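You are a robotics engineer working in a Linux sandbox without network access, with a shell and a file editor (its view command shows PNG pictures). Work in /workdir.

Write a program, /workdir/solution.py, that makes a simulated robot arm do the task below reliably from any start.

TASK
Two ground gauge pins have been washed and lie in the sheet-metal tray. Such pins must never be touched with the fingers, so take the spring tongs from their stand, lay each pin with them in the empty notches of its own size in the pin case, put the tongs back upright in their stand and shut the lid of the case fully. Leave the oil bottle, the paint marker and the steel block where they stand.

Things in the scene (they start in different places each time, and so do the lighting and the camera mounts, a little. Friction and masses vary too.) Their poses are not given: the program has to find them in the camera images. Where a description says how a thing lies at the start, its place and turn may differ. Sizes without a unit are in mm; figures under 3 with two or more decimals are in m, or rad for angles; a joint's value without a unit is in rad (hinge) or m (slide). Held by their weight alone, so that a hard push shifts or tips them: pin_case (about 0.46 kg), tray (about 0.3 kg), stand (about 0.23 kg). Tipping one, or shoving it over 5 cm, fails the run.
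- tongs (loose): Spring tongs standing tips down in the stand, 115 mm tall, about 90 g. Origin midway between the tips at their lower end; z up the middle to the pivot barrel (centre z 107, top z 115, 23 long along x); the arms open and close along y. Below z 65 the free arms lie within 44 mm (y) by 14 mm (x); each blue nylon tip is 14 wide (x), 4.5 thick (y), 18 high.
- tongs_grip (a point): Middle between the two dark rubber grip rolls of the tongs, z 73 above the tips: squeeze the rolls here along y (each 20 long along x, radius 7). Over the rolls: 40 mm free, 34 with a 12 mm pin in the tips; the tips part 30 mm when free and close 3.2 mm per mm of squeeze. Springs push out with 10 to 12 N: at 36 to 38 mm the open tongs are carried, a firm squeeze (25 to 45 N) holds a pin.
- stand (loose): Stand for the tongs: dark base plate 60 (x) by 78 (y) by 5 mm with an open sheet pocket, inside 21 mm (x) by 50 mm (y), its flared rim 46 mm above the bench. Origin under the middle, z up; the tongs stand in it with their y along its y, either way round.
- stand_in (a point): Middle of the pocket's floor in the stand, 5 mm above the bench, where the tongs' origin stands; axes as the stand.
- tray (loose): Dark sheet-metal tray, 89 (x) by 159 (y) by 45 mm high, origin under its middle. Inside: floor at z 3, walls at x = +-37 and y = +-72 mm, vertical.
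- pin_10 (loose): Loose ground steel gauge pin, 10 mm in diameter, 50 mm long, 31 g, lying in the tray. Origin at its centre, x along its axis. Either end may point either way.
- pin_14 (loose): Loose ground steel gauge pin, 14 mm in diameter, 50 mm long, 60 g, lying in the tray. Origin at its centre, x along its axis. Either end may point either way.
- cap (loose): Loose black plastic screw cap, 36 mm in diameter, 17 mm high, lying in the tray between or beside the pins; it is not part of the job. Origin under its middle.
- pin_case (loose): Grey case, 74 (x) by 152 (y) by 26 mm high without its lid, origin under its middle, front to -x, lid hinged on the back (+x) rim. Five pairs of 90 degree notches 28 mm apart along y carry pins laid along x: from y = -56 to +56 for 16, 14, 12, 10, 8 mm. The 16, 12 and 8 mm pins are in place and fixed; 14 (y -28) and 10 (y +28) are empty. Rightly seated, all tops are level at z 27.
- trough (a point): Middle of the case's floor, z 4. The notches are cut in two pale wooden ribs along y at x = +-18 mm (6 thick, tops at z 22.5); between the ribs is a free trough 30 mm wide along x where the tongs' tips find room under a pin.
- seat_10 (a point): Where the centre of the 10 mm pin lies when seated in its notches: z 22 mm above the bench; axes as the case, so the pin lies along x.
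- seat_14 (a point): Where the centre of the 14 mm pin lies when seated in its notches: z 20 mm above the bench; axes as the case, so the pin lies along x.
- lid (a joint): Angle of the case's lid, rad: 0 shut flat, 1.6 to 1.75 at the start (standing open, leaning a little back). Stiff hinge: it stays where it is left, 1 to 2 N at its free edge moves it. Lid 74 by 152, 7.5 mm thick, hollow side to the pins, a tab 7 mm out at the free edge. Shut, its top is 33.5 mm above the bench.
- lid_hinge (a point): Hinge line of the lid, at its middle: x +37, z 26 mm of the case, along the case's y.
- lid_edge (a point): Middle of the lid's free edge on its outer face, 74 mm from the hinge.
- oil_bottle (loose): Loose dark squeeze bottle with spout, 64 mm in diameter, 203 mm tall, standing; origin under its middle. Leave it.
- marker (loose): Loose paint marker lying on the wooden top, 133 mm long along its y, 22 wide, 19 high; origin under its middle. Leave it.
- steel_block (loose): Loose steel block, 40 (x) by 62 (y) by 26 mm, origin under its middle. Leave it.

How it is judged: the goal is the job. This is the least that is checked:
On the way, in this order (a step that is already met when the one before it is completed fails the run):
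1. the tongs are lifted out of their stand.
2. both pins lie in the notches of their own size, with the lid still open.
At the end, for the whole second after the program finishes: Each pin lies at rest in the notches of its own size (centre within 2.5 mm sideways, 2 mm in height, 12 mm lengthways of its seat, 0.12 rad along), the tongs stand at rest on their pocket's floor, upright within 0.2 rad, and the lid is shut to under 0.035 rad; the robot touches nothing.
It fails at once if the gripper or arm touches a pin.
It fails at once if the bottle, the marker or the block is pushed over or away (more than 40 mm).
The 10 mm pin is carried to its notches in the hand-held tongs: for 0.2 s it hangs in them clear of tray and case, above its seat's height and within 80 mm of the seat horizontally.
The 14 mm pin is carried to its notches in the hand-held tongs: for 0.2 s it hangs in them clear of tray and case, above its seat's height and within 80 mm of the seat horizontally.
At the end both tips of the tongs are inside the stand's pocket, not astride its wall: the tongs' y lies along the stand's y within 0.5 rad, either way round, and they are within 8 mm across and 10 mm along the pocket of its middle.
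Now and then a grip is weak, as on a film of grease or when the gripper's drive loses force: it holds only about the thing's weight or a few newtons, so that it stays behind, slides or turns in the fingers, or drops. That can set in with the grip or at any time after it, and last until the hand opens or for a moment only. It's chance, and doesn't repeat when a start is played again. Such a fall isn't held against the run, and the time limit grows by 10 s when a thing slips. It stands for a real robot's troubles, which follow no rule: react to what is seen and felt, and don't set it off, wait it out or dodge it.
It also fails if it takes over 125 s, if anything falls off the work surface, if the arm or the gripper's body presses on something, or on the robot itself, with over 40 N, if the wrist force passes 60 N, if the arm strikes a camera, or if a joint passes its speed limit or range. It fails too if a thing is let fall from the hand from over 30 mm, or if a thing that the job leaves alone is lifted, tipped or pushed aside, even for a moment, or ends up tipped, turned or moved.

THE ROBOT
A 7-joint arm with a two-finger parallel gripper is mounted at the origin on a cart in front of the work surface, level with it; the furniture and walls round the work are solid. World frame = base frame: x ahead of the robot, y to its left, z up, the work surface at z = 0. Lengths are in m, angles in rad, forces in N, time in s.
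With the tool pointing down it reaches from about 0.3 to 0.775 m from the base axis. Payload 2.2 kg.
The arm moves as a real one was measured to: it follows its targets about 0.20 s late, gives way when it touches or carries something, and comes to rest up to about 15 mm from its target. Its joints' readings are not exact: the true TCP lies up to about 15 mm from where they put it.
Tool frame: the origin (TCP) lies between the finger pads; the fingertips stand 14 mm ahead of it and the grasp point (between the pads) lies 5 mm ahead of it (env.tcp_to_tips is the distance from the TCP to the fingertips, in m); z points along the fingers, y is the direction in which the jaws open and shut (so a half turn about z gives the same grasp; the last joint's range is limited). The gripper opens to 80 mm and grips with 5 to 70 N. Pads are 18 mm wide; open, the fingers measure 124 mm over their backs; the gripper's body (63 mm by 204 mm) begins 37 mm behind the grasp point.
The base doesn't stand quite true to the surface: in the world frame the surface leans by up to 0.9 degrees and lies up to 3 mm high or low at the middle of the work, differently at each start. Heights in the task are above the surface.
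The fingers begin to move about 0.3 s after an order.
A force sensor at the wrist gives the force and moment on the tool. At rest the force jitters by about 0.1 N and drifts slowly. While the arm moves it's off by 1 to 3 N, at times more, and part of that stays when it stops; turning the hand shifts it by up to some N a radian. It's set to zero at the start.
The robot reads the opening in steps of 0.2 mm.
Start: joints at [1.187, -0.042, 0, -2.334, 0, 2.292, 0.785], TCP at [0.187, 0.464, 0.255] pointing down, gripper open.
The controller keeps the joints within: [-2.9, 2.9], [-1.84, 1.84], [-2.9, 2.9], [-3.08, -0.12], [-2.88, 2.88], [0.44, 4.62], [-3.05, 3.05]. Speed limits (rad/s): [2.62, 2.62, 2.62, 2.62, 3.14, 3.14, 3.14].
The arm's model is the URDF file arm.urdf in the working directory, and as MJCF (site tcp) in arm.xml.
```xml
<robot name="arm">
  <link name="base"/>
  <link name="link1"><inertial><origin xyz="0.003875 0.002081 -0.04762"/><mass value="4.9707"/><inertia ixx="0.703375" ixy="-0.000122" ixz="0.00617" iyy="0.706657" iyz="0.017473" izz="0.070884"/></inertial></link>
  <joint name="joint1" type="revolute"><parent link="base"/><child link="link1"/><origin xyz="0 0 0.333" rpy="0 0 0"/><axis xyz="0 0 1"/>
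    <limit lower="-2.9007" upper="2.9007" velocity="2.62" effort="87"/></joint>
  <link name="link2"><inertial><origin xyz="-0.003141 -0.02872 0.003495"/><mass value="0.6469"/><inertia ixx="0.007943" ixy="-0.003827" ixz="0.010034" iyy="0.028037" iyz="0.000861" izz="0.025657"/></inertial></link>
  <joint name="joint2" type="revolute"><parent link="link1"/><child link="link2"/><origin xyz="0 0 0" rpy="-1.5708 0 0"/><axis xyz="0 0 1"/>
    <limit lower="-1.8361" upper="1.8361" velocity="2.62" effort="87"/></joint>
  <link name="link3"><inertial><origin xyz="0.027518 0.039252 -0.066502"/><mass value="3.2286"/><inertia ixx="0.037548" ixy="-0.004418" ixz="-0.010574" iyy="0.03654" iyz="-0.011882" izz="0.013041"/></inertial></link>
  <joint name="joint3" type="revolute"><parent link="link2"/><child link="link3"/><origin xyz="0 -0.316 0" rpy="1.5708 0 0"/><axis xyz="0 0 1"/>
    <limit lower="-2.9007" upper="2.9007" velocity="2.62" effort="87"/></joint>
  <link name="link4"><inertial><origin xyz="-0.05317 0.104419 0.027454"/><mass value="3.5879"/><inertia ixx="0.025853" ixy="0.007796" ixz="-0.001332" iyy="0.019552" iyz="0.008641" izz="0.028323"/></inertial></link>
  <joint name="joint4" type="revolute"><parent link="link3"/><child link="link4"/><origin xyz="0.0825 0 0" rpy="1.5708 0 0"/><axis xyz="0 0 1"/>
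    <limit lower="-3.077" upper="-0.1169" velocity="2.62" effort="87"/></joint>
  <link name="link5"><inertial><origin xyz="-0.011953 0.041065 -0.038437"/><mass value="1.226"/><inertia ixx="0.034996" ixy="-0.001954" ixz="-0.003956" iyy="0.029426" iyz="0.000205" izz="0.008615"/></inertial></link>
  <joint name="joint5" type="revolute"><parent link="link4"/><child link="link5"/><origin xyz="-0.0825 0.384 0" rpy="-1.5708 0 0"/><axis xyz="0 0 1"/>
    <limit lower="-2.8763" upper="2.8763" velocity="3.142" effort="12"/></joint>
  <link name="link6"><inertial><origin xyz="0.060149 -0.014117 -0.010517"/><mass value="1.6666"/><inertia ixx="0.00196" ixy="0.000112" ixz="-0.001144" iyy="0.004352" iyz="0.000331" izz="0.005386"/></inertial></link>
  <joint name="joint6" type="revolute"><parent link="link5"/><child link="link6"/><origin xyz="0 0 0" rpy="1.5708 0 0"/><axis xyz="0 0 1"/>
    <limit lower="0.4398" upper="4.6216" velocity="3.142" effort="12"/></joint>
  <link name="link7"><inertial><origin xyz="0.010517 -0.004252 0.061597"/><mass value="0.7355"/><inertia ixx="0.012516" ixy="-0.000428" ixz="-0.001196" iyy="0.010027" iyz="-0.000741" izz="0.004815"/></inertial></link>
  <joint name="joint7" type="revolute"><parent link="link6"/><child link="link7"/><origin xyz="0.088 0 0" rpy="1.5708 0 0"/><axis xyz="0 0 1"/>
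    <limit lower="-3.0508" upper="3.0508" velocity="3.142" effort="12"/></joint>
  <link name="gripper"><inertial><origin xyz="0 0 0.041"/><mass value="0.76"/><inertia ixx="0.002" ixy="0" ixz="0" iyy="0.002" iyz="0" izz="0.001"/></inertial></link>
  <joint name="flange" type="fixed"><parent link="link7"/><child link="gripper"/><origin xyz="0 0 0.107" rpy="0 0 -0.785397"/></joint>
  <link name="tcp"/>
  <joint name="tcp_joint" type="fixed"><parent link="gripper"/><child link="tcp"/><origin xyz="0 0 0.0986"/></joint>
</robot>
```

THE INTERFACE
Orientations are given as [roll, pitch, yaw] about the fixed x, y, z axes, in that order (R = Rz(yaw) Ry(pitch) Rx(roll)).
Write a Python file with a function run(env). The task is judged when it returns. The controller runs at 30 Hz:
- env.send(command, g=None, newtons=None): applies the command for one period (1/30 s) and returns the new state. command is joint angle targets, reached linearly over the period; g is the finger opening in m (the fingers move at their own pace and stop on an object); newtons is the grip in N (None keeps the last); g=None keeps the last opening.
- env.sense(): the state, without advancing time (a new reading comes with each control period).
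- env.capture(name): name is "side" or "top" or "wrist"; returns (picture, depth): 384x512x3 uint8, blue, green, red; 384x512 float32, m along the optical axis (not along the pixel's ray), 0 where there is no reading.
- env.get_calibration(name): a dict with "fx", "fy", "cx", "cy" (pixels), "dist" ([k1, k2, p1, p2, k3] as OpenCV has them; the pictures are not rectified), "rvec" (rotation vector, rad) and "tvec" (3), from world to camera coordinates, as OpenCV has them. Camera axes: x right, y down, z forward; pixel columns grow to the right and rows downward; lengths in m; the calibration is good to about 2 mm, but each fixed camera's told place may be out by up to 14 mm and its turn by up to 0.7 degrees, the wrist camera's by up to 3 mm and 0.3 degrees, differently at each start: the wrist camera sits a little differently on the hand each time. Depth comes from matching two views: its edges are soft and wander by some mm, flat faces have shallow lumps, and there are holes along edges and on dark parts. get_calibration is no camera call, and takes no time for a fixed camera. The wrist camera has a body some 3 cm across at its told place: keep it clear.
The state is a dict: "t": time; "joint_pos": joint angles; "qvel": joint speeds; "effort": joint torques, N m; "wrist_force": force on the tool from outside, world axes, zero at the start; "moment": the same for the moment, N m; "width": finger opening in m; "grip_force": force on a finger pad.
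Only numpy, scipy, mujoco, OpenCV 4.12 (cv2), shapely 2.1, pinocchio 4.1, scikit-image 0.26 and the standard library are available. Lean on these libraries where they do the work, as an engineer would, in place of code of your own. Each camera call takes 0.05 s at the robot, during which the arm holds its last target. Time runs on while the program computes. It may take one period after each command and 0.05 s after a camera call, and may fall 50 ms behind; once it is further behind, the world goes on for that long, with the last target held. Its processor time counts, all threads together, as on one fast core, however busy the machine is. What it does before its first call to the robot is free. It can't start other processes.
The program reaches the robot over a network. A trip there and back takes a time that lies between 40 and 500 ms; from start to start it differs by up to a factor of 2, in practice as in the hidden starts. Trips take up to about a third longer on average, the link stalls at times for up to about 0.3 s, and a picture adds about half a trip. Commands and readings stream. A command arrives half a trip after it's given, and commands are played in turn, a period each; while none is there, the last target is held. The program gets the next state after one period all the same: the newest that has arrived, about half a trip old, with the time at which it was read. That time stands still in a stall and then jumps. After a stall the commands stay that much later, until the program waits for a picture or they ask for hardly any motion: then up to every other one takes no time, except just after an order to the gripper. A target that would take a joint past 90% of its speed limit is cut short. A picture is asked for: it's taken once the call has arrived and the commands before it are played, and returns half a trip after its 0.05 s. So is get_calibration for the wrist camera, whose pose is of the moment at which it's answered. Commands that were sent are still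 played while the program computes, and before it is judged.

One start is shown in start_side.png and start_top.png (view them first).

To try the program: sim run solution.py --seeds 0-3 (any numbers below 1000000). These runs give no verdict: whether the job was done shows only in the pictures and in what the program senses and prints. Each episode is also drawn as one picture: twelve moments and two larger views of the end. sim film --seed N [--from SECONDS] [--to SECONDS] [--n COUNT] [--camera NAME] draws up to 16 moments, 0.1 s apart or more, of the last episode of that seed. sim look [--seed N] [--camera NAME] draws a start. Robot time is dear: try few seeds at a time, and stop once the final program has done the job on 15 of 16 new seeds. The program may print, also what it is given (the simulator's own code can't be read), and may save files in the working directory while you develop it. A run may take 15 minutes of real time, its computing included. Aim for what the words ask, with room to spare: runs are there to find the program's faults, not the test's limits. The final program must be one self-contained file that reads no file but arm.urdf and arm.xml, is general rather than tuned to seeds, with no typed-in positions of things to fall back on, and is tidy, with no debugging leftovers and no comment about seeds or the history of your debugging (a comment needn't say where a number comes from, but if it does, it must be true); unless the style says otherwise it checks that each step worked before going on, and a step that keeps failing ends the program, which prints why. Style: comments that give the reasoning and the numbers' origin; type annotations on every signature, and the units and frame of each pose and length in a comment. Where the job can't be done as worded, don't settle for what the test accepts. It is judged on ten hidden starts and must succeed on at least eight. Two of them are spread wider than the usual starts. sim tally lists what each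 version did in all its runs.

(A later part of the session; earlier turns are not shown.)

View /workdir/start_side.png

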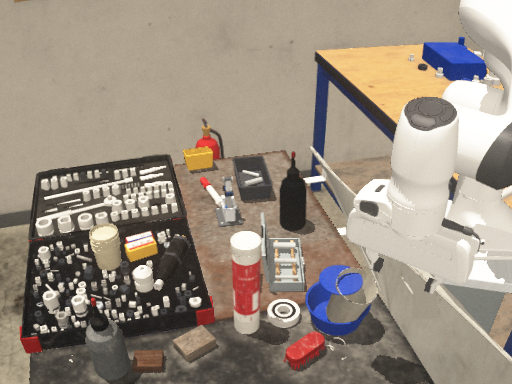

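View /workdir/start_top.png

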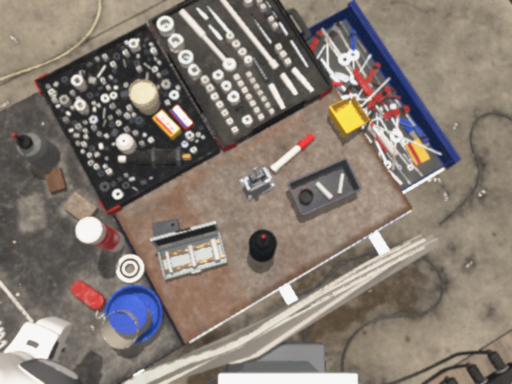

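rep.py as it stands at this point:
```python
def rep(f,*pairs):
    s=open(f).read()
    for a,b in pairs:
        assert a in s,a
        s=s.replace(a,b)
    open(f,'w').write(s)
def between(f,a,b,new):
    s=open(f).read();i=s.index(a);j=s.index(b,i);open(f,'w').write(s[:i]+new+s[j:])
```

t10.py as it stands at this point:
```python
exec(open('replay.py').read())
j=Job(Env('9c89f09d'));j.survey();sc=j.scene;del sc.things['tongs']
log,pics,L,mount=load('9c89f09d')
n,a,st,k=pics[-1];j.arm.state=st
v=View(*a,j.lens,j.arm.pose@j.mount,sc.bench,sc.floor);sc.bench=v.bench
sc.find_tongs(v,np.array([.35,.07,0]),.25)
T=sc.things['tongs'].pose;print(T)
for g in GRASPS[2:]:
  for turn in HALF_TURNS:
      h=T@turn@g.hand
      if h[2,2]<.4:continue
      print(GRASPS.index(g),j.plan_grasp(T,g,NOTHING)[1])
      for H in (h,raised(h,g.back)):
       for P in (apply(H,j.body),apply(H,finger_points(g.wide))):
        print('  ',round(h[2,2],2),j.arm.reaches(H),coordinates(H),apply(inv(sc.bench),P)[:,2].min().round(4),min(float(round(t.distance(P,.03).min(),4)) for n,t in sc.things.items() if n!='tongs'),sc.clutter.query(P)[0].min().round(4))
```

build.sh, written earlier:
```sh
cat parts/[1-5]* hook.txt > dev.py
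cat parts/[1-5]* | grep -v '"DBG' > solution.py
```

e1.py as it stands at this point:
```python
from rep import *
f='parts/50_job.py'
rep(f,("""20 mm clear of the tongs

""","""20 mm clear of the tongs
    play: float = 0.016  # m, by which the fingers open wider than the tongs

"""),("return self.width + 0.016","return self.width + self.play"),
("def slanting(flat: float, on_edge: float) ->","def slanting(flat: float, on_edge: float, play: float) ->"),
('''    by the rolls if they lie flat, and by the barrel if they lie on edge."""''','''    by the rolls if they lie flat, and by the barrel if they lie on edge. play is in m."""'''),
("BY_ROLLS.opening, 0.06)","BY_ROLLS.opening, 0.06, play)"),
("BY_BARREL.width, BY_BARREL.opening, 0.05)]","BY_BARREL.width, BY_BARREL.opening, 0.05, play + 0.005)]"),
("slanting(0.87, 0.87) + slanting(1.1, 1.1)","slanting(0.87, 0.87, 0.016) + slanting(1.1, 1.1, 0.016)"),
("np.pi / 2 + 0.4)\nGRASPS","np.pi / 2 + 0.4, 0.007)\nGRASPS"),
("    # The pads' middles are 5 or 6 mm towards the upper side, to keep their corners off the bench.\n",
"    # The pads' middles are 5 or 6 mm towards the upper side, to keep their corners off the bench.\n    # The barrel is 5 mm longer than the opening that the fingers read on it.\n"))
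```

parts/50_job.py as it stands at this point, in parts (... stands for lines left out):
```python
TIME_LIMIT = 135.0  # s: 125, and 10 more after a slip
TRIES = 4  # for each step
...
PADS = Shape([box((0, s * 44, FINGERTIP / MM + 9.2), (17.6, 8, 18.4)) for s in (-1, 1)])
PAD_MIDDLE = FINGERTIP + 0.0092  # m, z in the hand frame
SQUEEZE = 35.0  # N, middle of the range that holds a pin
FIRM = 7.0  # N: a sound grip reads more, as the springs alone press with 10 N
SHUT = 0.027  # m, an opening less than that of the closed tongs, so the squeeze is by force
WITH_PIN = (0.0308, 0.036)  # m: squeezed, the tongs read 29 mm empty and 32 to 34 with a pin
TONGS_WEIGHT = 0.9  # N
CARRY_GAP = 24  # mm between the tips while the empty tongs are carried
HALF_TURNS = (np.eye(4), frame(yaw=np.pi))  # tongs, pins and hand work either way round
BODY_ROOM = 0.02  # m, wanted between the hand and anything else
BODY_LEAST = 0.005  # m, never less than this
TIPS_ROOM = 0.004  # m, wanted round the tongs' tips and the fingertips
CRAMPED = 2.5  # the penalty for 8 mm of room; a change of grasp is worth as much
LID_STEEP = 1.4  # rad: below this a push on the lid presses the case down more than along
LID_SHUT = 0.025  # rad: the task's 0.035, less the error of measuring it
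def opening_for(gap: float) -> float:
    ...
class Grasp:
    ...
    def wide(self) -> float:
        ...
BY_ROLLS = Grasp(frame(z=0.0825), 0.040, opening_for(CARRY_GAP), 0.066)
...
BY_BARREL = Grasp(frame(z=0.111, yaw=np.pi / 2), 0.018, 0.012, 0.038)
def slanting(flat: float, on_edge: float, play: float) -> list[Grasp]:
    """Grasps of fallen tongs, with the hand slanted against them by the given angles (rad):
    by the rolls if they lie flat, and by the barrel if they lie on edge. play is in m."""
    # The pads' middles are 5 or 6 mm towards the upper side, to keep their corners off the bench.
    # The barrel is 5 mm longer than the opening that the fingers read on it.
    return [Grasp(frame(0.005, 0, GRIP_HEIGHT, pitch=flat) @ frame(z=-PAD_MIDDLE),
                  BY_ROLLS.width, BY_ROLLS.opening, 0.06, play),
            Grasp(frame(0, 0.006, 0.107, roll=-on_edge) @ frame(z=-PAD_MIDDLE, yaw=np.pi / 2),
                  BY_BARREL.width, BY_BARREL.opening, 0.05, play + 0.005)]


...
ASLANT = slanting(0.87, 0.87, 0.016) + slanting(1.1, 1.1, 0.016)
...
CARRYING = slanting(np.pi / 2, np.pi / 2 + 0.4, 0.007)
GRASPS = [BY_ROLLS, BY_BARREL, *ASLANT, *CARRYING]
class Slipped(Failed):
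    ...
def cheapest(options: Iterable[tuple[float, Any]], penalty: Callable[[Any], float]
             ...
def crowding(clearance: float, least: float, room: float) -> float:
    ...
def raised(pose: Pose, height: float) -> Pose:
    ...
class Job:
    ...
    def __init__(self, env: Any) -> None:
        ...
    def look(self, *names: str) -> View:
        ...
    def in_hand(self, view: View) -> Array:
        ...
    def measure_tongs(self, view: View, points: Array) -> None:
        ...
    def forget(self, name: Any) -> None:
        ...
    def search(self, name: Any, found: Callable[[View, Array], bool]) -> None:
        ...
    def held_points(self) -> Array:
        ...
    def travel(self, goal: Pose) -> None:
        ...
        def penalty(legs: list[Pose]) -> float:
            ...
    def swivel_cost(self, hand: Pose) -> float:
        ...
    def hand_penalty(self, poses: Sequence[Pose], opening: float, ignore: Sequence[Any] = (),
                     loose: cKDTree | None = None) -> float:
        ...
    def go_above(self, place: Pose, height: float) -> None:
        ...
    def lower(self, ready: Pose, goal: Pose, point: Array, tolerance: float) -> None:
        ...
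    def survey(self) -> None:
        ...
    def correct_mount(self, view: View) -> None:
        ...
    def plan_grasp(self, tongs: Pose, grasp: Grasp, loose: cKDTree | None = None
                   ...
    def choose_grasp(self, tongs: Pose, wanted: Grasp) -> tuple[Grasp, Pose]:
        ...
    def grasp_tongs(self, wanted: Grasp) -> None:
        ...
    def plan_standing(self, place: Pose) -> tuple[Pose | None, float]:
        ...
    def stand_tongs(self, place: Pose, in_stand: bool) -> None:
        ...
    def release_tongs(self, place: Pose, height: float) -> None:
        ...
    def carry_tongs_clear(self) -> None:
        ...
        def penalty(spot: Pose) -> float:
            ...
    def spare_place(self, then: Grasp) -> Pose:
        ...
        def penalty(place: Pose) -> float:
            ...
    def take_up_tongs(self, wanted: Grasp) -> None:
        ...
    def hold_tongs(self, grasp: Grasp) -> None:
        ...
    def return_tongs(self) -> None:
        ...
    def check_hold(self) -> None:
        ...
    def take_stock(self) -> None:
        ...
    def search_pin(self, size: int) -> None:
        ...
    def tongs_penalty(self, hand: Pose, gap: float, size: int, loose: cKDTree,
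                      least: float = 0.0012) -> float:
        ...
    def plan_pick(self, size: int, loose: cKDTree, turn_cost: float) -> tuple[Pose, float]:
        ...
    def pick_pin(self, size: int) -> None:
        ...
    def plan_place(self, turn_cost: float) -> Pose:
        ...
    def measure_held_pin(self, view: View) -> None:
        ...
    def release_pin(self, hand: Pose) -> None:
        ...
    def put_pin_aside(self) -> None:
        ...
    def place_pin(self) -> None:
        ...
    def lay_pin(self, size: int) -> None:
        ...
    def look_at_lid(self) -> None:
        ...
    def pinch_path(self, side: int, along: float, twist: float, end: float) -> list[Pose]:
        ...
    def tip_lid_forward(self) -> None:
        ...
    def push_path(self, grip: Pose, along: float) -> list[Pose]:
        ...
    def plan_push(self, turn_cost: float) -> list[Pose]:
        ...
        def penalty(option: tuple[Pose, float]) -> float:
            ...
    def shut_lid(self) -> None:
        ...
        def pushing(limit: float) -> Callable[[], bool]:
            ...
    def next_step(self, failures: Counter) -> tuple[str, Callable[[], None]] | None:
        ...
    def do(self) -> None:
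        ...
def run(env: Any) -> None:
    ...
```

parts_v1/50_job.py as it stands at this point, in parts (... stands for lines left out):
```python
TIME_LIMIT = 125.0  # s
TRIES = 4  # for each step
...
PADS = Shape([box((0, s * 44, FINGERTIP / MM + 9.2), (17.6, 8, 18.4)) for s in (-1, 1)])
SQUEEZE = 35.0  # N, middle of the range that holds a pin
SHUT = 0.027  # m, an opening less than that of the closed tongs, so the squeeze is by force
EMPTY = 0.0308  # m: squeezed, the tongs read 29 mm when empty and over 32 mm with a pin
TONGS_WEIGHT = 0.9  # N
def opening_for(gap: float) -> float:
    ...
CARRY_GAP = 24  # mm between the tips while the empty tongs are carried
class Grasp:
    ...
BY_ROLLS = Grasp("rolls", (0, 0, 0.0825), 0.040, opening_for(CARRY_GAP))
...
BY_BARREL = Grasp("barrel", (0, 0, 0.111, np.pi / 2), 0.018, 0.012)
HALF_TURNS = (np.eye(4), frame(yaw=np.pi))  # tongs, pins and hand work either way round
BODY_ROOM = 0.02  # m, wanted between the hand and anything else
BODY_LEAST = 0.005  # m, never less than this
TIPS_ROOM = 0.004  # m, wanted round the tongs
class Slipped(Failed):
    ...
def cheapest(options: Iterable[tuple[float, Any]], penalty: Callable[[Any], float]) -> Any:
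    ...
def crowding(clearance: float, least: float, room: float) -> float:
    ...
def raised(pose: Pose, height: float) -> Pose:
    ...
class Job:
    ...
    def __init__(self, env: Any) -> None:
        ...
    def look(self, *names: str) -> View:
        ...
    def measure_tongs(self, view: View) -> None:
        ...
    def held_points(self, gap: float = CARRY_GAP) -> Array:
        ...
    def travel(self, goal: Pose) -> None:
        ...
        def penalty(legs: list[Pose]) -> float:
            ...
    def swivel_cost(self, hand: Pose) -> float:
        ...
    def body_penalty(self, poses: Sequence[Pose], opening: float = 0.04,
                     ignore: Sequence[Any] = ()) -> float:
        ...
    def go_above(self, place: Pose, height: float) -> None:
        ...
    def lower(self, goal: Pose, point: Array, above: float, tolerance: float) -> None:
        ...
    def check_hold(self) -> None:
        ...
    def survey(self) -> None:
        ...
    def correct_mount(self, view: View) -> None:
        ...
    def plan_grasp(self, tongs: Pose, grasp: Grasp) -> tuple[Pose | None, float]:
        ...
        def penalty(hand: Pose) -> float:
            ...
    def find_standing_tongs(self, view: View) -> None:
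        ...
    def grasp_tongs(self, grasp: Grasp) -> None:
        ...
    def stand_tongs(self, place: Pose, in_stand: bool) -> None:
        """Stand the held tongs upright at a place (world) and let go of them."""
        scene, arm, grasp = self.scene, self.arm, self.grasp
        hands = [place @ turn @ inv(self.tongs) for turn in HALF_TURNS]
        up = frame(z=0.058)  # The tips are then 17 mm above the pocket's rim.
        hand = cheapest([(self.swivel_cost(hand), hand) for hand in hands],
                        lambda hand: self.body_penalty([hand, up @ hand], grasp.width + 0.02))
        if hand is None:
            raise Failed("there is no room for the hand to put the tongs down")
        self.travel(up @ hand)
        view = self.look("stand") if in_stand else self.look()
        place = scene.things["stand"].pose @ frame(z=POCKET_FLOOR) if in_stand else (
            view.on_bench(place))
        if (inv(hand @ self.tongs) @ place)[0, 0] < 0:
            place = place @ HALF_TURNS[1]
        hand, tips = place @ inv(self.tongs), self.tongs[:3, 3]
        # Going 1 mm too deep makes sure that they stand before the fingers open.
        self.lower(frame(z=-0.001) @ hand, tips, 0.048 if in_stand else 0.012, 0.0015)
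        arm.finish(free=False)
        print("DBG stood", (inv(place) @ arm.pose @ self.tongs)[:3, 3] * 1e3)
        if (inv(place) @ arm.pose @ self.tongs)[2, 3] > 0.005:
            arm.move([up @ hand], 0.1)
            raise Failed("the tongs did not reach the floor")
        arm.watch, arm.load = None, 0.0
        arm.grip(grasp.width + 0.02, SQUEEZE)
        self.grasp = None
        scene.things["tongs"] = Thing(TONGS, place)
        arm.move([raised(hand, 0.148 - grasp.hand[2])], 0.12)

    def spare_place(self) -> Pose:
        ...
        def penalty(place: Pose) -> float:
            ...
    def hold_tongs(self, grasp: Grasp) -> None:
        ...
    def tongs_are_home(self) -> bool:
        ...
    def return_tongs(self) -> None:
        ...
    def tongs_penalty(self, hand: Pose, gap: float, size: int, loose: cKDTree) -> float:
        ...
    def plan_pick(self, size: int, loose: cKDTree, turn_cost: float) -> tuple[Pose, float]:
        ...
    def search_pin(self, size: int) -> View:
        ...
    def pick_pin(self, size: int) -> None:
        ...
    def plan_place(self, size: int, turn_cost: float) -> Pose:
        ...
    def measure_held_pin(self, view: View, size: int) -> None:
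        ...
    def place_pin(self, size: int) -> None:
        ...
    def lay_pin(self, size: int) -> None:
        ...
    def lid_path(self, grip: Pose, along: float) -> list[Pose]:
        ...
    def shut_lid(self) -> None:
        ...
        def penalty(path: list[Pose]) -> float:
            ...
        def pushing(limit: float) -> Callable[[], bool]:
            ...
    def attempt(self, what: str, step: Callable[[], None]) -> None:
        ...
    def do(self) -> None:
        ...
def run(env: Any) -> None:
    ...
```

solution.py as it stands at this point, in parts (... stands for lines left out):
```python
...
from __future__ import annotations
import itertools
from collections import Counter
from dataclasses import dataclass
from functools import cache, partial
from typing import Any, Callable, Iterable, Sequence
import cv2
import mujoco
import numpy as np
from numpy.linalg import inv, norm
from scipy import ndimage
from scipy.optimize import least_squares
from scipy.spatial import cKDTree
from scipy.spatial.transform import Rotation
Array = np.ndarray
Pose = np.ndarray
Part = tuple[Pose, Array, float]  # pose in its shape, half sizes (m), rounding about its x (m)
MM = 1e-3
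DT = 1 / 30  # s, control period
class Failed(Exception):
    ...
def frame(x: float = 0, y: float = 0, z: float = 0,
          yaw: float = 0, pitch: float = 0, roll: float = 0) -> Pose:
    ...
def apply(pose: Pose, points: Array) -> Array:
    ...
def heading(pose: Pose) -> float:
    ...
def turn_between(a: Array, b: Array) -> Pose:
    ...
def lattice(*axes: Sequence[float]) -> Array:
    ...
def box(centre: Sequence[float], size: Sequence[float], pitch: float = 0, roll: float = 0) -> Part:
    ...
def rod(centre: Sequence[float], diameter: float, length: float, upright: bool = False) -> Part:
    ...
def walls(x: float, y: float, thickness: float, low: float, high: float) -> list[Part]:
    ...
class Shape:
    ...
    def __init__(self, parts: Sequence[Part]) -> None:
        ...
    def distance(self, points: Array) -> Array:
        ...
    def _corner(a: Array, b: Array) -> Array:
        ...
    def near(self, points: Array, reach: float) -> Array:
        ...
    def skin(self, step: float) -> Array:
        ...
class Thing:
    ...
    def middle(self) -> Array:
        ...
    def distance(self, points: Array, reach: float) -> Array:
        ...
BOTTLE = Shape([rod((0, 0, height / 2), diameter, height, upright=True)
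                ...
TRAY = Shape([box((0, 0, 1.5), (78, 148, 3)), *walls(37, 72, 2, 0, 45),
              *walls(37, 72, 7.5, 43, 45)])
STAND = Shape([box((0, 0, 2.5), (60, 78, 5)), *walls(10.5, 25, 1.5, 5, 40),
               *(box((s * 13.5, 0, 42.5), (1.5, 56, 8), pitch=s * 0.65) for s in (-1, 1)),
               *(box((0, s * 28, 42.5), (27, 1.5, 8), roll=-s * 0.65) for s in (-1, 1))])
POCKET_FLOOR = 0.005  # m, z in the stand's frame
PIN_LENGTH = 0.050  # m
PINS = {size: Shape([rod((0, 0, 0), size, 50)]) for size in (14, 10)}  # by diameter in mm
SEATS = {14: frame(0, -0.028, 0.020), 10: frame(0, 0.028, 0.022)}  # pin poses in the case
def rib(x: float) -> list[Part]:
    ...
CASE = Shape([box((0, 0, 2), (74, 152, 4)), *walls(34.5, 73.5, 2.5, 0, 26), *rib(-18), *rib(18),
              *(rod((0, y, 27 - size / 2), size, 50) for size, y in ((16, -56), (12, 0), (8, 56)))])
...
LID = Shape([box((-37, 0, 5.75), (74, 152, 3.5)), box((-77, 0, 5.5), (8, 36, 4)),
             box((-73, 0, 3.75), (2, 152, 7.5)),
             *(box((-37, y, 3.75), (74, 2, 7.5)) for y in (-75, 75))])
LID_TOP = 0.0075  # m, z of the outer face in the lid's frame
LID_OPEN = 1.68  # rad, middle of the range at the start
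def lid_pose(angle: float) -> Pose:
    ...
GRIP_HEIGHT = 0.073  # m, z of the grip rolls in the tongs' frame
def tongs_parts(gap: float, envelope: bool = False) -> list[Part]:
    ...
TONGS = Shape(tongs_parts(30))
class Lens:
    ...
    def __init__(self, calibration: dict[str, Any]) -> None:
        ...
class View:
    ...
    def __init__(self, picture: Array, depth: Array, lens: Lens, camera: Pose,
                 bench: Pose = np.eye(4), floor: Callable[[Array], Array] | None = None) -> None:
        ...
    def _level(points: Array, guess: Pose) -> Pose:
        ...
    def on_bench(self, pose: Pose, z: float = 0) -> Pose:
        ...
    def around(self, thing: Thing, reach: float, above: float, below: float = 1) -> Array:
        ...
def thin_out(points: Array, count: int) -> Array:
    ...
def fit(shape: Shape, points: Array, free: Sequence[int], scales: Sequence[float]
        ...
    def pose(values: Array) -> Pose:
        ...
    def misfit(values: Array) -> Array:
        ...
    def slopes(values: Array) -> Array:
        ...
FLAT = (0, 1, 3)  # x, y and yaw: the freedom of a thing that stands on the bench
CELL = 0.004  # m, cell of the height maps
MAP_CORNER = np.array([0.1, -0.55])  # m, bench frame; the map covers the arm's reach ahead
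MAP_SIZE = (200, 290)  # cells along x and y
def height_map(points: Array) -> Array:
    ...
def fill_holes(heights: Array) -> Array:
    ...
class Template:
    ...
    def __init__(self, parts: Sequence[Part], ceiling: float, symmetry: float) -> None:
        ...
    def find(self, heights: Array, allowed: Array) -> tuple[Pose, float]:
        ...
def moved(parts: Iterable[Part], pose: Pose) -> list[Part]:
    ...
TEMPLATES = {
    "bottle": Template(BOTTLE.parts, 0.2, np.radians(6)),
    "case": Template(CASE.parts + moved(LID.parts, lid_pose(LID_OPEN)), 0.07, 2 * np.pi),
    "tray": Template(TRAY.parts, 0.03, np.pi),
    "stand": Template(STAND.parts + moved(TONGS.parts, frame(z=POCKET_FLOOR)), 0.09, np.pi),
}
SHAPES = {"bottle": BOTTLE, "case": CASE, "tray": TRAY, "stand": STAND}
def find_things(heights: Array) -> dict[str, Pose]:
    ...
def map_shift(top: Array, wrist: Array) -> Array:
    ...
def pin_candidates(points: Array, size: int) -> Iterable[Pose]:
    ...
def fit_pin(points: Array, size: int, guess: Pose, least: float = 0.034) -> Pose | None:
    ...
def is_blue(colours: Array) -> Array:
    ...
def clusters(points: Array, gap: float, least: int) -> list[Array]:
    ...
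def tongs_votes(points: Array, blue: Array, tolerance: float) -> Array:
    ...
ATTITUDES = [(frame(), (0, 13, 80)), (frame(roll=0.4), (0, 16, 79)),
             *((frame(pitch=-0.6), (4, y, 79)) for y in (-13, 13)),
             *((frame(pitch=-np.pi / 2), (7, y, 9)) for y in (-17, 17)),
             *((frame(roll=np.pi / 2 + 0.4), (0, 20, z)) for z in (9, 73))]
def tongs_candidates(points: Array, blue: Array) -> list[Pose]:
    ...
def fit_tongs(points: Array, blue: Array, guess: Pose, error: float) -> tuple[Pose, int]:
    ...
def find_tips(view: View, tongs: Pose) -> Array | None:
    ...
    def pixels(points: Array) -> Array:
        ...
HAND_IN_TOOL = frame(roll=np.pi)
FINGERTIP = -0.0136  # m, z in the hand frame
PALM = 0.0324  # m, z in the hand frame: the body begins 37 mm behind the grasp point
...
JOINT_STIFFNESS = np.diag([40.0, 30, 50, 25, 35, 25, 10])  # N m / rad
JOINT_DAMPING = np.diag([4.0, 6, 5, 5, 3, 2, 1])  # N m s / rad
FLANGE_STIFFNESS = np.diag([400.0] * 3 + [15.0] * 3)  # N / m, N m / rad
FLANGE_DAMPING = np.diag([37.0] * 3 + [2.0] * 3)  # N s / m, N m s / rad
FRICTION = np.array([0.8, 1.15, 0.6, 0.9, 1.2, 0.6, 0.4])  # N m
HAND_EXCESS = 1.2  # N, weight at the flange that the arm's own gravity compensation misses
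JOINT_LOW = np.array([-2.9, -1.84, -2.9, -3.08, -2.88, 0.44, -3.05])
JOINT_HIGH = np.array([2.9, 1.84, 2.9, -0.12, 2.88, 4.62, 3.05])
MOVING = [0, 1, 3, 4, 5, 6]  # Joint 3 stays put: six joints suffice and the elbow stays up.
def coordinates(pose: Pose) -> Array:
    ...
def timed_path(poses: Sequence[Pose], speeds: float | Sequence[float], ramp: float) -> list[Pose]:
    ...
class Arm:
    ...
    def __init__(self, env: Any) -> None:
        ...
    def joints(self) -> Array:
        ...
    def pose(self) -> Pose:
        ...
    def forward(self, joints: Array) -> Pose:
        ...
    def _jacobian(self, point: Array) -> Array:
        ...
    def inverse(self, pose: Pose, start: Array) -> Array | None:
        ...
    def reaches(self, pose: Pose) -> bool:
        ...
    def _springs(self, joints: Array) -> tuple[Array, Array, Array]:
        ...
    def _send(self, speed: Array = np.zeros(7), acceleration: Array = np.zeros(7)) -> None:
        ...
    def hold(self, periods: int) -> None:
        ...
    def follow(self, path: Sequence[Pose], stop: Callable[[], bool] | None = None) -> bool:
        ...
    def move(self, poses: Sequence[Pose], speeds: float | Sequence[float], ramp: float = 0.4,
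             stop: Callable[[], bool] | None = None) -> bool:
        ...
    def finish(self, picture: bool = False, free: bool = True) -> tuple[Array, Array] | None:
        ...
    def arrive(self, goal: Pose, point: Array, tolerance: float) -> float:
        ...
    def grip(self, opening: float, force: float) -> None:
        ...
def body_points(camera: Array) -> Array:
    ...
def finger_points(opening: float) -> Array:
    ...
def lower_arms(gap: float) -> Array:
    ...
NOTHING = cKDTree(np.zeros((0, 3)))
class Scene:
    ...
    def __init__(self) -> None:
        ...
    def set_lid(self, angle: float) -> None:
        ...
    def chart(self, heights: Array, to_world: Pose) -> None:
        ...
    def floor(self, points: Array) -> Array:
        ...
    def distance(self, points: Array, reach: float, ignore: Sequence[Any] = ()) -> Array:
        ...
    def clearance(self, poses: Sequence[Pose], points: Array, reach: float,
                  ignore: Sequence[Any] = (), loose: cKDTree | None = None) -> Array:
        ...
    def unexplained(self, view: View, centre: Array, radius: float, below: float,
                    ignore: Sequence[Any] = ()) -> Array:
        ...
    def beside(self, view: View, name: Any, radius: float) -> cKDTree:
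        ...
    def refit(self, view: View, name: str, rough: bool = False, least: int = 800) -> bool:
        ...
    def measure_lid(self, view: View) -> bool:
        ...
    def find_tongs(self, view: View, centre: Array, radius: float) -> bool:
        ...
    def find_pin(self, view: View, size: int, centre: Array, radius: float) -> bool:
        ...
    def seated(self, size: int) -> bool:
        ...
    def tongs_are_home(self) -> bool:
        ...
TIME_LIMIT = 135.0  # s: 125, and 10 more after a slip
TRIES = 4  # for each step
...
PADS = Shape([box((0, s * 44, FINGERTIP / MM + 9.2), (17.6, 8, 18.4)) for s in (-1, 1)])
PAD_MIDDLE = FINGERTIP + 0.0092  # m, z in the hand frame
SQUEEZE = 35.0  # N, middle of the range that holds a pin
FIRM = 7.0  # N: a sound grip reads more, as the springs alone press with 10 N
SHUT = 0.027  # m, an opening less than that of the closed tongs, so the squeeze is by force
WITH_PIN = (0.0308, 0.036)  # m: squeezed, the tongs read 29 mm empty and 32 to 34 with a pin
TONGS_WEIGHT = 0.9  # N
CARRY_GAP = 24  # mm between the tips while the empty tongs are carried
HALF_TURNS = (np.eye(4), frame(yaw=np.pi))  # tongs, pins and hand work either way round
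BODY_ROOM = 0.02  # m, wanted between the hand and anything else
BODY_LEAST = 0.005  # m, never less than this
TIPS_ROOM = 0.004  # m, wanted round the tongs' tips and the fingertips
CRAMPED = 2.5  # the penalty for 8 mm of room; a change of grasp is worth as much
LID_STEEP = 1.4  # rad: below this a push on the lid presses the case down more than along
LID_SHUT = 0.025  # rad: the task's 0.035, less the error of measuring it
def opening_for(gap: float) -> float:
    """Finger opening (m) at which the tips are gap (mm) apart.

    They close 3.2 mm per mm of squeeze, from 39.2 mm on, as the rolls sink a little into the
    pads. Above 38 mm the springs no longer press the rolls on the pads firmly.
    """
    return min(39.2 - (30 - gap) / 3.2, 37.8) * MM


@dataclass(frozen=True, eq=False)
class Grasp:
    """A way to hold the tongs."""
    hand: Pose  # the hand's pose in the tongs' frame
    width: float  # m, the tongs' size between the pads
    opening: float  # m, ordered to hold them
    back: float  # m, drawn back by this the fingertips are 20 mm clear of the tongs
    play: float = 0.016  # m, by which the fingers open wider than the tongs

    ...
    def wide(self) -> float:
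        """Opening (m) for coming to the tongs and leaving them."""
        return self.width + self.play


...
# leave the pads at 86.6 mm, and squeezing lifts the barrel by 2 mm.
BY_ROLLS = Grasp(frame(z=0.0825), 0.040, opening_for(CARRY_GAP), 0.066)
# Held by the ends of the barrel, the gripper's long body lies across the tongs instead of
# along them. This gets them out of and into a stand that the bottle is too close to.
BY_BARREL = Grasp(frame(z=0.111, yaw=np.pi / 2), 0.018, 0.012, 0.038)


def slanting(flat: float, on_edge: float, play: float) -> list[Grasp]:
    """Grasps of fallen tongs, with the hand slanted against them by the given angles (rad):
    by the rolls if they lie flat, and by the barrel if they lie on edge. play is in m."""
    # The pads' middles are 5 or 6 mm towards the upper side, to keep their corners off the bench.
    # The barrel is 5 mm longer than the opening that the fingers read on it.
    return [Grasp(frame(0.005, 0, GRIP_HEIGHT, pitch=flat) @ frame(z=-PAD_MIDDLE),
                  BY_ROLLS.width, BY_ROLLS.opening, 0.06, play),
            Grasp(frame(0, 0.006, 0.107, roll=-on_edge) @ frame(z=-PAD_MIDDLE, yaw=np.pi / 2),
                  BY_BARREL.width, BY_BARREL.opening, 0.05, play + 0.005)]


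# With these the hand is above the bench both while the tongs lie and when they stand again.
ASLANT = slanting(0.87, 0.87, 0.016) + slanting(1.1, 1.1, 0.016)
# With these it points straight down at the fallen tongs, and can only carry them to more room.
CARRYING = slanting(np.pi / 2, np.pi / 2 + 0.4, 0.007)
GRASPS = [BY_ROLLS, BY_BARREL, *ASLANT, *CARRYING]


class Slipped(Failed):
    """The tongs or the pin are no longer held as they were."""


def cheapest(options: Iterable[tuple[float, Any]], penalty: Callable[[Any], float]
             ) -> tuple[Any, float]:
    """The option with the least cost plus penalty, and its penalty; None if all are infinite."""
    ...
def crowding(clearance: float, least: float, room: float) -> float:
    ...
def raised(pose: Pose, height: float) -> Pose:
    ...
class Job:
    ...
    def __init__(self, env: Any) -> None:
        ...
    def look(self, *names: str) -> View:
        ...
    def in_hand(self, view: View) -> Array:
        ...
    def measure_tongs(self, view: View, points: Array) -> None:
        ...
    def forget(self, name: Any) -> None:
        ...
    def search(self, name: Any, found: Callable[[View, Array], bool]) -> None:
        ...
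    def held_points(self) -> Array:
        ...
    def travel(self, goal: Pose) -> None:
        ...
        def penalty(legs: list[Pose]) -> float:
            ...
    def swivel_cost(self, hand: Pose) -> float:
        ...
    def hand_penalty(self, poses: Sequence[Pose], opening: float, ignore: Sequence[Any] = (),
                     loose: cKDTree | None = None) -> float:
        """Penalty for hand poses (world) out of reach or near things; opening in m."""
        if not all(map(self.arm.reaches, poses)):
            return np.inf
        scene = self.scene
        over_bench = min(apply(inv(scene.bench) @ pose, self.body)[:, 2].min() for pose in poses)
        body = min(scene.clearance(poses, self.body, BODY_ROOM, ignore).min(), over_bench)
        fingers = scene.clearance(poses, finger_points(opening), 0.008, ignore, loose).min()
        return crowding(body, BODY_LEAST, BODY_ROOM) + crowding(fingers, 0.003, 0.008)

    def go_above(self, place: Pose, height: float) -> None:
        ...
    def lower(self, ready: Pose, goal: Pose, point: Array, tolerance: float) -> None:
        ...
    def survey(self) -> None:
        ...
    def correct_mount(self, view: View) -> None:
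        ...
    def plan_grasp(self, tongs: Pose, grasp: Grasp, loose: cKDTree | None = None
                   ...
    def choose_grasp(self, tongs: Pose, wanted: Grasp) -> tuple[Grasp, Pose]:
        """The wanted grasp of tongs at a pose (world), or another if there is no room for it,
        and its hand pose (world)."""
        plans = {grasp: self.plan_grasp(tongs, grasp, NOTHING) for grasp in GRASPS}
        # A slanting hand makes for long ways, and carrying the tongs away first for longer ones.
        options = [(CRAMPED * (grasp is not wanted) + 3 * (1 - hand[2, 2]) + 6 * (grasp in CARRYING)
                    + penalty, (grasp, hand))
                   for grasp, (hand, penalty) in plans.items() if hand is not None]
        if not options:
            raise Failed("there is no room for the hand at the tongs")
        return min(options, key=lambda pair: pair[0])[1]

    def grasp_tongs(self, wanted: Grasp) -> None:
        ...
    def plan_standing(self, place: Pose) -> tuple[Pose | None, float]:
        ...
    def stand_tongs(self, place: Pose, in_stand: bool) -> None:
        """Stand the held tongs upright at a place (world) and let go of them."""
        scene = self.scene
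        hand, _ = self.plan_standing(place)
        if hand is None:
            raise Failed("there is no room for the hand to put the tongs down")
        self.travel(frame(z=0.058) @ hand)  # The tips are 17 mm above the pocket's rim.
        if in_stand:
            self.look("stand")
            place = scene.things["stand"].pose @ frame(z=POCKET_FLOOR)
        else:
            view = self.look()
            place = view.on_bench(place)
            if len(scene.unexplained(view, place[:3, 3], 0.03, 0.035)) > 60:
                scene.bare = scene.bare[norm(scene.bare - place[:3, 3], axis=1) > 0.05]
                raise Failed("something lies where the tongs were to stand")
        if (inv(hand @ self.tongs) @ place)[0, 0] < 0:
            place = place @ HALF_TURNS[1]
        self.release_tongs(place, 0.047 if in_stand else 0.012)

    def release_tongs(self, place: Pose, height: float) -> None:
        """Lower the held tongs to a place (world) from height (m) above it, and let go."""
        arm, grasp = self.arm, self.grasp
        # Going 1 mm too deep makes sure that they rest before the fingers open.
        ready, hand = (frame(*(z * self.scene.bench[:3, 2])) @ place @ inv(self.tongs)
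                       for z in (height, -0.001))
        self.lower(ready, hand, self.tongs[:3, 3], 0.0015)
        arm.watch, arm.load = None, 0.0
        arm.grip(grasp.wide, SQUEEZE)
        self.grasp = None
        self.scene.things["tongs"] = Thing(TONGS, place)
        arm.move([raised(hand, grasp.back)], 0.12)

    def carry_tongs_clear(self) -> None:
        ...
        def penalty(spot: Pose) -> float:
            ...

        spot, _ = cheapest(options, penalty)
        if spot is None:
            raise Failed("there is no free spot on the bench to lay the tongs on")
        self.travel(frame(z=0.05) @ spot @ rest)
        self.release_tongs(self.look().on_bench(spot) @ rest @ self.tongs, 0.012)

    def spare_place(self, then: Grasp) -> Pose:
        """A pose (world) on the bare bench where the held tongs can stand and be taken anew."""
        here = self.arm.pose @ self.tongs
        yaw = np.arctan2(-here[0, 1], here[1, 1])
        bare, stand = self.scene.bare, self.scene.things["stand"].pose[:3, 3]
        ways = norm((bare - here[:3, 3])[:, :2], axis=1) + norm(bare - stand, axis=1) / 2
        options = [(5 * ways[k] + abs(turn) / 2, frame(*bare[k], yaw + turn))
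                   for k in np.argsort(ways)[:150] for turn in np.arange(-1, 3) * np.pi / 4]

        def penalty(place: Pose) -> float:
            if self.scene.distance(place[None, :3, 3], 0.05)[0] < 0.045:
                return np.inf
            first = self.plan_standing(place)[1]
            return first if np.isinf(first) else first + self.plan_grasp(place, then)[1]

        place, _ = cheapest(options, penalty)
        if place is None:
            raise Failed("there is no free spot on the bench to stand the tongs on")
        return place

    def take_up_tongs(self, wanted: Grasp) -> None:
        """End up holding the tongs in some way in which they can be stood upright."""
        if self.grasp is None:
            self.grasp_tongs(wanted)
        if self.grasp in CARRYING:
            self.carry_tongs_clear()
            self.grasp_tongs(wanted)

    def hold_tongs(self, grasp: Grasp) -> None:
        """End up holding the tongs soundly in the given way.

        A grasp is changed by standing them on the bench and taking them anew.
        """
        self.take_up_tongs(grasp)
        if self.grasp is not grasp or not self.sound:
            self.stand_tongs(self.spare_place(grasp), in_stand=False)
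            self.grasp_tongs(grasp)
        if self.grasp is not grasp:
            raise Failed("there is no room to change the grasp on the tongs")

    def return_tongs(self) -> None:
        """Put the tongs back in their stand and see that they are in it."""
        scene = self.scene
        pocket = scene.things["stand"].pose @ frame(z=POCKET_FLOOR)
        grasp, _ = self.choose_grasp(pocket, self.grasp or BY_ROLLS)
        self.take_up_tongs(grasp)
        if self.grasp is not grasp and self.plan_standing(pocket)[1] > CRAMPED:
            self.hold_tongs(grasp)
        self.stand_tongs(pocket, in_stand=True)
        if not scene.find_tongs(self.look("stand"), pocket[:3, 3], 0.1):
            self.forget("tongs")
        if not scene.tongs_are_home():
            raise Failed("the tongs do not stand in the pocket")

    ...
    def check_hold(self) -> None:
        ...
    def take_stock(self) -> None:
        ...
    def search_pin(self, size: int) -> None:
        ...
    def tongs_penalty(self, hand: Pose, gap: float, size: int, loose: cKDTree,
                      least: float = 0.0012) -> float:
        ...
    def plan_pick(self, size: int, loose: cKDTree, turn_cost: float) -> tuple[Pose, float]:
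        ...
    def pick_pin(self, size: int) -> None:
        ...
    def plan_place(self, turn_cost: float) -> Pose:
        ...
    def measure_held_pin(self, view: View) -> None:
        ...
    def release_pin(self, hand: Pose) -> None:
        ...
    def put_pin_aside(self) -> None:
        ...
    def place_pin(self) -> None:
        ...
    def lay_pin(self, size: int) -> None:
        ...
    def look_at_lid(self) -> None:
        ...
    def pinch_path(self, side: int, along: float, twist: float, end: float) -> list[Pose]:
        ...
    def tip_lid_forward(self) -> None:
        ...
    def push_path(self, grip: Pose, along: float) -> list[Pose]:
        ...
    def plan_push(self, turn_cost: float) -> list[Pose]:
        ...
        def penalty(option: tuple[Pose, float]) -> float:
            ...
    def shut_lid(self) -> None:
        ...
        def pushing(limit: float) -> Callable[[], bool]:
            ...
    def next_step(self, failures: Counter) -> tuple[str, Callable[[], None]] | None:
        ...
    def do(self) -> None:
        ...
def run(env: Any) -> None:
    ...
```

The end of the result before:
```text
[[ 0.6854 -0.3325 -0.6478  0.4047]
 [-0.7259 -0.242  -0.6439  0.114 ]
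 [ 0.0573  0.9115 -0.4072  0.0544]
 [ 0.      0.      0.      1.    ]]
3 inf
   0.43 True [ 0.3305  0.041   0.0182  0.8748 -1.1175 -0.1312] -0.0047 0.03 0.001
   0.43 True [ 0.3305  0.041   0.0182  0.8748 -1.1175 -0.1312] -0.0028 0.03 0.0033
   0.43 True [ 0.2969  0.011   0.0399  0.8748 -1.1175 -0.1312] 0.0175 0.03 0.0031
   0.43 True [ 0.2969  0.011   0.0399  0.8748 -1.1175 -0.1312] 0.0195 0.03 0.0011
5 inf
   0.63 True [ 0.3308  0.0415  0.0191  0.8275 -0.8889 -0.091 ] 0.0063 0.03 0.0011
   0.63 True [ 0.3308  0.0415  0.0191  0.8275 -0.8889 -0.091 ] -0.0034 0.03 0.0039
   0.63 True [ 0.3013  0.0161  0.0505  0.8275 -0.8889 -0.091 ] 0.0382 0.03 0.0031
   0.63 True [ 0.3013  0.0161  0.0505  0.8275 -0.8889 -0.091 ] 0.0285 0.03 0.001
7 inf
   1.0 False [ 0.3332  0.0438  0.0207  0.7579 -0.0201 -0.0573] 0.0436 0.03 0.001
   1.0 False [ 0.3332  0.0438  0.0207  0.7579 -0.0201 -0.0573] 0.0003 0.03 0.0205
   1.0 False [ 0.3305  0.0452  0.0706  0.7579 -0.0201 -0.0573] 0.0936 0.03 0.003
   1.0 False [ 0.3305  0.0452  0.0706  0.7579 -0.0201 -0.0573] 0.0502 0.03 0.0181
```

```bash
cd /workdir && python - <<'E'
from rep import *
rep('parts/50_job.py',("frame(0, 0.006, 0.107, roll=-on_edge)","frame(0, 0.008, 0.104, roll=-on_edge)"),("are 5 or 6 mm towards","are 5 or 9 mm towards"))
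E
sh build.sh; cat > topple.txt <<'E'

def _lay(self,g,att):
    self.hold_tongs(g);sc=self.scene
    b=sc.bare[(norm(sc.bare-self.arm.pose[:3,3],axis=1)<.3)&(norm(sc.bare,axis=1)>.43)]
    n=cKDTree(sc.bare).query_ball_point(b,.06,return_length=True)
    opts=[]
    for k in np.argsort(-n)[:12]:
        for yaw in np.arange(12)*np.pi/6:
            for t in HALF_TURNS:
                R=frame(yaw=yaw)@att@t;P=apply(R,TONGS.skin(.004));pl=sc.bench@frame(*(apply(inv(sc.bench),b[k])[:2]-P[:,:2].mean(0)),-P[:,2].min())@R
                if (pl@inv(self.tongs))[2,2]>.4:opts.append((self.swivel_cost(pl@inv(self.tongs))-n[k]/20,pl))
    pl,pen=cheapest(opts,lambda pl:self.hand_penalty([pl@inv(self.tongs),raised(pl@inv(self.tongs),.06)],g.wide))
    print('FAULT lay',pl,pen)
    self.travel(frame(z=.05)@pl@inv(self.tongs));b0=sc.bench;self.look()
    self.release_tongs(sc.bench@inv(b0)@pl,.012);self.forget('tongs')
    cg=self.choose_grasp
    def only(t,w):
        keep=GRASPS[:];GRASPS[:]=CARRYING;del self.choose_grasp
        try:return cg(t,w)
        finally:GRASPS[:]=keep
    self.choose_grasp=only
    for i in range(3):
        try:self.hold_tongs(BY_ROLLS);print('RECOVERED');self.look();return
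        except Failed as e:
            print('Trouble',e)
            if isinstance(e,Slipped):self.take_stock()
def _do(self):
    self.survey();_lay(self,ASLANT[3],frame(roll=np.pi/2+.41))
Job.do=_do
E
cat dev.py topple.txt > dev2.py;  sim run dev2.py --seeds 14 > logs/14.txt; sed -E 's/([0-9]\.[0-9]{3})[0-9]+/\1/g' logs/14.txt | grep -vE "DBG (refit|arrive|rolls|seated|fit tongs)"
```

```text
seed 14: ran (14.03 s, 1.23 s of it while the program computed)
  peaks (forces smoothed over 0.04 s; joint_speed as a share of its limit): {'wrist_N': 2.16, 'joint_speed': 0.29}
  printed:
    4.1 DBG mount [-2.478  0.166 -0.760] 1.0 5760 83.0
    4.1 DBG travel [ 0.528  0.082  0.143  2.000  1.129  -0.033] via [0.551 0.078 0.379] ends [20.     13.516] pen 0.0
    8.3 DBG tongs 5733 [0.558 0.040 0.006 ] [ 0.029 -0.004  0.999] [-0.472  0.881  0.017] [-2.047 -0.796  6.030]
    11.0 DBG grip 0.017 34.998
    12.0 FAULT lay None inf
    Traceback (most recent call last):
      File "/workdir/dev2.py", line 1972, in run
        try:_run(e)
            ~~~~^^^
      File "/workdir/dev2.py", line 1933, in run
        Job(env).do()
        ~~~~~~~~~~~^^
      File "/workdir/dev2.py", line 2003, in _do
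        self.survey();_lay(self,ASLANT[3],frame(roll=np.pi/2+.41))
                      ~~~~^^^^^^^^^^^^^^^^^^^^^^^^^^^^^^^^^^^^^^^^
      File "/workdir/dev2.py", line 1989, in _lay
        self.travel(frame(z=.05)@pl@inv(self.tongs));b0=sc.bench;self.look()
                    ~~~~~~~~~~~~^~~
    ValueError: matmul: Input operand 1 does not have enough dimensions (has 0, gufunc core with signature (n?,k),(k,m?)->(n?,m?) requires 1)
    
    DUMP 9c89f09d
seed 14 drawn, picture: /workdir/pics/film_56_14.png
1 run
```

```bash
cd /workdir && cat > t10.py <<'E'
exec(open('replay.py').read())
for h in ('9c89f09d','235767af','b8e6a142'):
  j=Job(Env(h));j.survey();sc=j.scene;del sc.things['tongs']
  b=sc.bare[(norm(sc.bare,axis=1)>.38)&(norm(sc.bare-sc.things['stand'].pose[:3,3],axis=1)<.25)][::4]
  for nm,att,gs in (('flat',frame(pitch=-np.pi/2),[ASLANT[0],ASLANT[2],CARRYING[0]]),('edge',frame(roll=np.pi/2+.41),[ASLANT[1],ASLANT[3],slanting(1,1.25,.016)[1],slanting(1,1.4,.016)[1],CARRYING[1]])):
    out=[]
    for g in gs:
      ok=0;tot=0
      for p in b:
        for yaw in np.arange(8)*np.pi/4:
            R=frame(yaw=yaw)@att;P=apply(R,TONGS.skin(.008));pl=sc.bench@frame(*(apply(inv(sc.bench),p)[:2]-P[:,:2].mean(0)),-P[:,2].min())@R
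            tot+=1;ok+=np.isfinite(j.plan_grasp(pl,g,NOTHING)[1])
      out.append((ok,tot))
    print(h,nm,[f'{a}/{t}' for a,t in out])
E
python t10.py | grep -v DBG
```

```text
9c89f09d flat ['13/160', '35/160', '45/160']
9c89f09d edge ['0/160', '0/160', '3/160', '8/160', '39/160']
235767af flat ['17/160', '37/160', '56/160']
235767af edge ['0/160', '1/160', '7/160', '13/160', '49/160']
b8e6a142 flat ['0/32', '1/32', '22/32']
b8e6a142 edge ['0/32', '0/32', '2/32', '2/32', '21/32']
```

```bash
cd /workdir && cat > e1.py <<'E'
from rep import *
f='parts/50_job.py'
between(f,'\n\ndef slanting','class Slipped','''# Fallen or leaning tongs are taken at a slant, by the rolls or by the barrel, so that the hand
# is above the bench both now and when they stand again. The pads' middles are 5 or 6 mm towards
# the upper side, to keep their corners off the bench.
ASLANT = [grasp for slant in (0.87, 1.1) for grasp in (
    Grasp(frame(0.005, 0, GRIP_HEIGHT, pitch=slant) @ frame(z=-PAD_MIDDLE),
          BY_ROLLS.width, BY_ROLLS.opening, 0.06),
    Grasp(frame(0, 0.006, 0.107, roll=-slant) @ frame(z=-PAD_MIDDLE, yaw=np.pi / 2),
          BY_BARREL.width, BY_BARREL.opening, 0.05))]
GRASPS = [BY_ROLLS, BY_BARREL, *ASLANT]


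''')
between(f,'    def release_tongs','    def spare_place','')
between(f,'    def take_up_tongs','    def hold_tongs','')
rep(f,("    play: float = 0.016  # m, by which the fingers open wider than the tongs\n",""),("self.width + self.play","self.width + 0.016"),
('''        # A slanting hand makes for long ways, and carrying the tongs away first for longer ones.
        options = [(CRAMPED * (grasp is not wanted) + 3 * (1 - hand[2, 2]) + 6 * (grasp in CARRYING)
                    + penalty, (grasp, hand))
''','''        # A slanting hand makes for long ways.
        options = [(CRAMPED * (grasp is not wanted) + 3 * (1 - hand[2, 2]) + penalty, (grasp, hand))
'''),
('''        scene = self.scene
        hand, _ = self.plan_standing(place)''','''        scene, arm, grasp = self.scene, self.arm, self.grasp
        hand, _ = self.plan_standing(place)'''),
('''        self.release_tongs(place, 0.047 if in_stand else 0.012)
''','''        # Going 1 mm too deep makes sure that they stand before the fingers open.
        ready, hand = (place @ frame(z=z) @ inv(self.tongs)
                       for z in (0.047 if in_stand else 0.012, -0.001))
        self.lower(ready, hand, self.tongs[:3, 3], 0.0015)
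        arm.watch, arm.load = None, 0.0
        arm.grip(grasp.wide, SQUEEZE)
        self.grasp = None
        scene.things["tongs"] = Thing(TONGS, place)
        arm.move([raised(hand, grasp.back)], 0.12)
'''),
('''        self.take_up_tongs(grasp)
''','''        if self.grasp is None:
            self.grasp_tongs(grasp)
'''))
E
python e1.py; sh build.sh; python -m pyflakes solution.py; grep -n "CARRYING\|release_tongs\|take_up" solution.py; awk 'length>100{print FILENAME":"FNR": "length}' solution.py; rm -f dev2.py; ls inject.txt; sed -n '/^BY_BARREL/,/^class Slipped/p;/def stand_tongs/,/# ---- slips/p' solution.py
```

```text
BY_BARREL = Grasp(frame(z=0.111, yaw=np.pi / 2), 0.018, 0.012, 0.038)
# Fallen or leaning tongs are taken at a slant, by the rolls or by the barrel, so that the hand
# is above the bench both now and when they stand again. The pads' middles are 5 or 6 mm towards
# the upper side, to keep their corners off the bench.
ASLANT = [grasp for slant in (0.87, 1.1) for grasp in (
    Grasp(frame(0.005, 0, GRIP_HEIGHT, pitch=slant) @ frame(z=-PAD_MIDDLE),
          BY_ROLLS.width, BY_ROLLS.opening, 0.06),
    Grasp(frame(0, 0.006, 0.107, roll=-slant) @ frame(z=-PAD_MIDDLE, yaw=np.pi / 2),
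          BY_BARREL.width, BY_BARREL.opening, 0.05))]
GRASPS = [BY_ROLLS, BY_BARREL, *ASLANT]


class Slipped(Failed):
    def stand_tongs(self, place: Pose, in_stand: bool) -> None:
        """Stand the held tongs upright at a place (world) and let go of them."""
        scene, arm, grasp = self.scene, self.arm, self.grasp
        hand, _ = self.plan_standing(place)
        if hand is None:
            raise Failed("there is no room for the hand to put the tongs down")
        self.travel(frame(z=0.058) @ hand)  # The tips are 17 mm above the pocket's rim.
        if in_stand:
            self.look("stand")
            place = scene.things["stand"].pose @ frame(z=POCKET_FLOOR)
        else:
            view = self.look()
            place = view.on_bench(place)
            if len(scene.unexplained(view, place[:3, 3], 0.03, 0.035)) > 60:
                scene.bare = scene.bare[norm(scene.bare - place[:3, 3], axis=1) > 0.05]
                raise Failed("something lies where the tongs were to stand")
        if (inv(hand @ self.tongs) @ place)[0, 0] < 0:
            place = place @ HALF_TURNS[1]
        # Going 1 mm too deep makes sure that they stand before the fingers open.
        ready, hand = (place @ frame(z=z) @ inv(self.tongs)
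                       for z in (0.047 if in_stand else 0.012, -0.001))
        self.lower(ready, hand, self.tongs[:3, 3], 0.0015)
        arm.watch, arm.load = None, 0.0
        arm.grip(grasp.wide, SQUEEZE)
        self.grasp = None
        scene.things["tongs"] = Thing(TONGS, place)
        arm.move([raised(hand, grasp.back)], 0.12)

    def spare_place(self, then: Grasp) -> Pose:
        """A pose (world) on the bare bench where the held tongs can stand and be taken anew."""
        here = self.arm.pose @ self.tongs
        yaw = np.arctan2(-here[0, 1], here[1, 1])
        bare, stand = self.scene.bare, self.scene.things["stand"].pose[:3, 3]
        ways = norm((bare - here[:3, 3])[:, :2], axis=1) + norm(bare - stand, axis=1) / 2
        options = [(5 * ways[k] + abs(turn) / 2, frame(*bare[k], yaw + turn))
                   for k in np.argsort(ways)[:150] for turn in np.arange(-1, 3) * np.pi / 4]

        def penalty(place: Pose) -> float:
            if self.scene.distance(place[None, :3, 3], 0.05)[0] < 0.045:
                return np.inf
            first = self.plan_standing(place)[1]
            return first if np.isinf(first) else first + self.plan_grasp(place, then)[1]

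        place, _ = cheapest(options, penalty)
        if place is None:
            raise Failed("there is no free spot on the bench to stand the tongs on")
        return place

    def hold_tongs(self, grasp: Grasp) -> None:
        """End up holding the tongs soundly in the given way.

        A grasp is changed by standing them on the bench and taking them anew.
        """
        if self.grasp is None:
            self.grasp_tongs(grasp)
        if self.grasp is not grasp or not self.sound:
            self.stand_tongs(self.spare_place(grasp), in_stand=False)
            self.grasp_tongs(grasp)
        if self.grasp is not grasp:
            raise Failed("there is no room to change the grasp on the tongs")

    def return_tongs(self) -> None:
        """Put the tongs back in their stand and see that they are in it."""
        scene = self.scene
        pocket = scene.things["stand"].pose @ frame(z=POCKET_FLOOR)
        grasp, _ = self.choose_grasp(pocket, self.grasp or BY_ROLLS)
        if self.grasp is None:
            self.grasp_tongs(grasp)
        if self.grasp is not grasp and self.plan_standing(pocket)[1] > CRAMPED:
            self.hold_tongs(grasp)
        self.stand_tongs(pocket, in_stand=True)
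        if not scene.find_tongs(self.look("stand"), pocket[:3, 3], 0.1):
            self.forget("tongs")
        if not scene.tongs_are_home():
            raise Failed("the tongs do not stand in the pocket")

    # ---- slips
ls: cannot access 'inject.txt': No such file or directory
```

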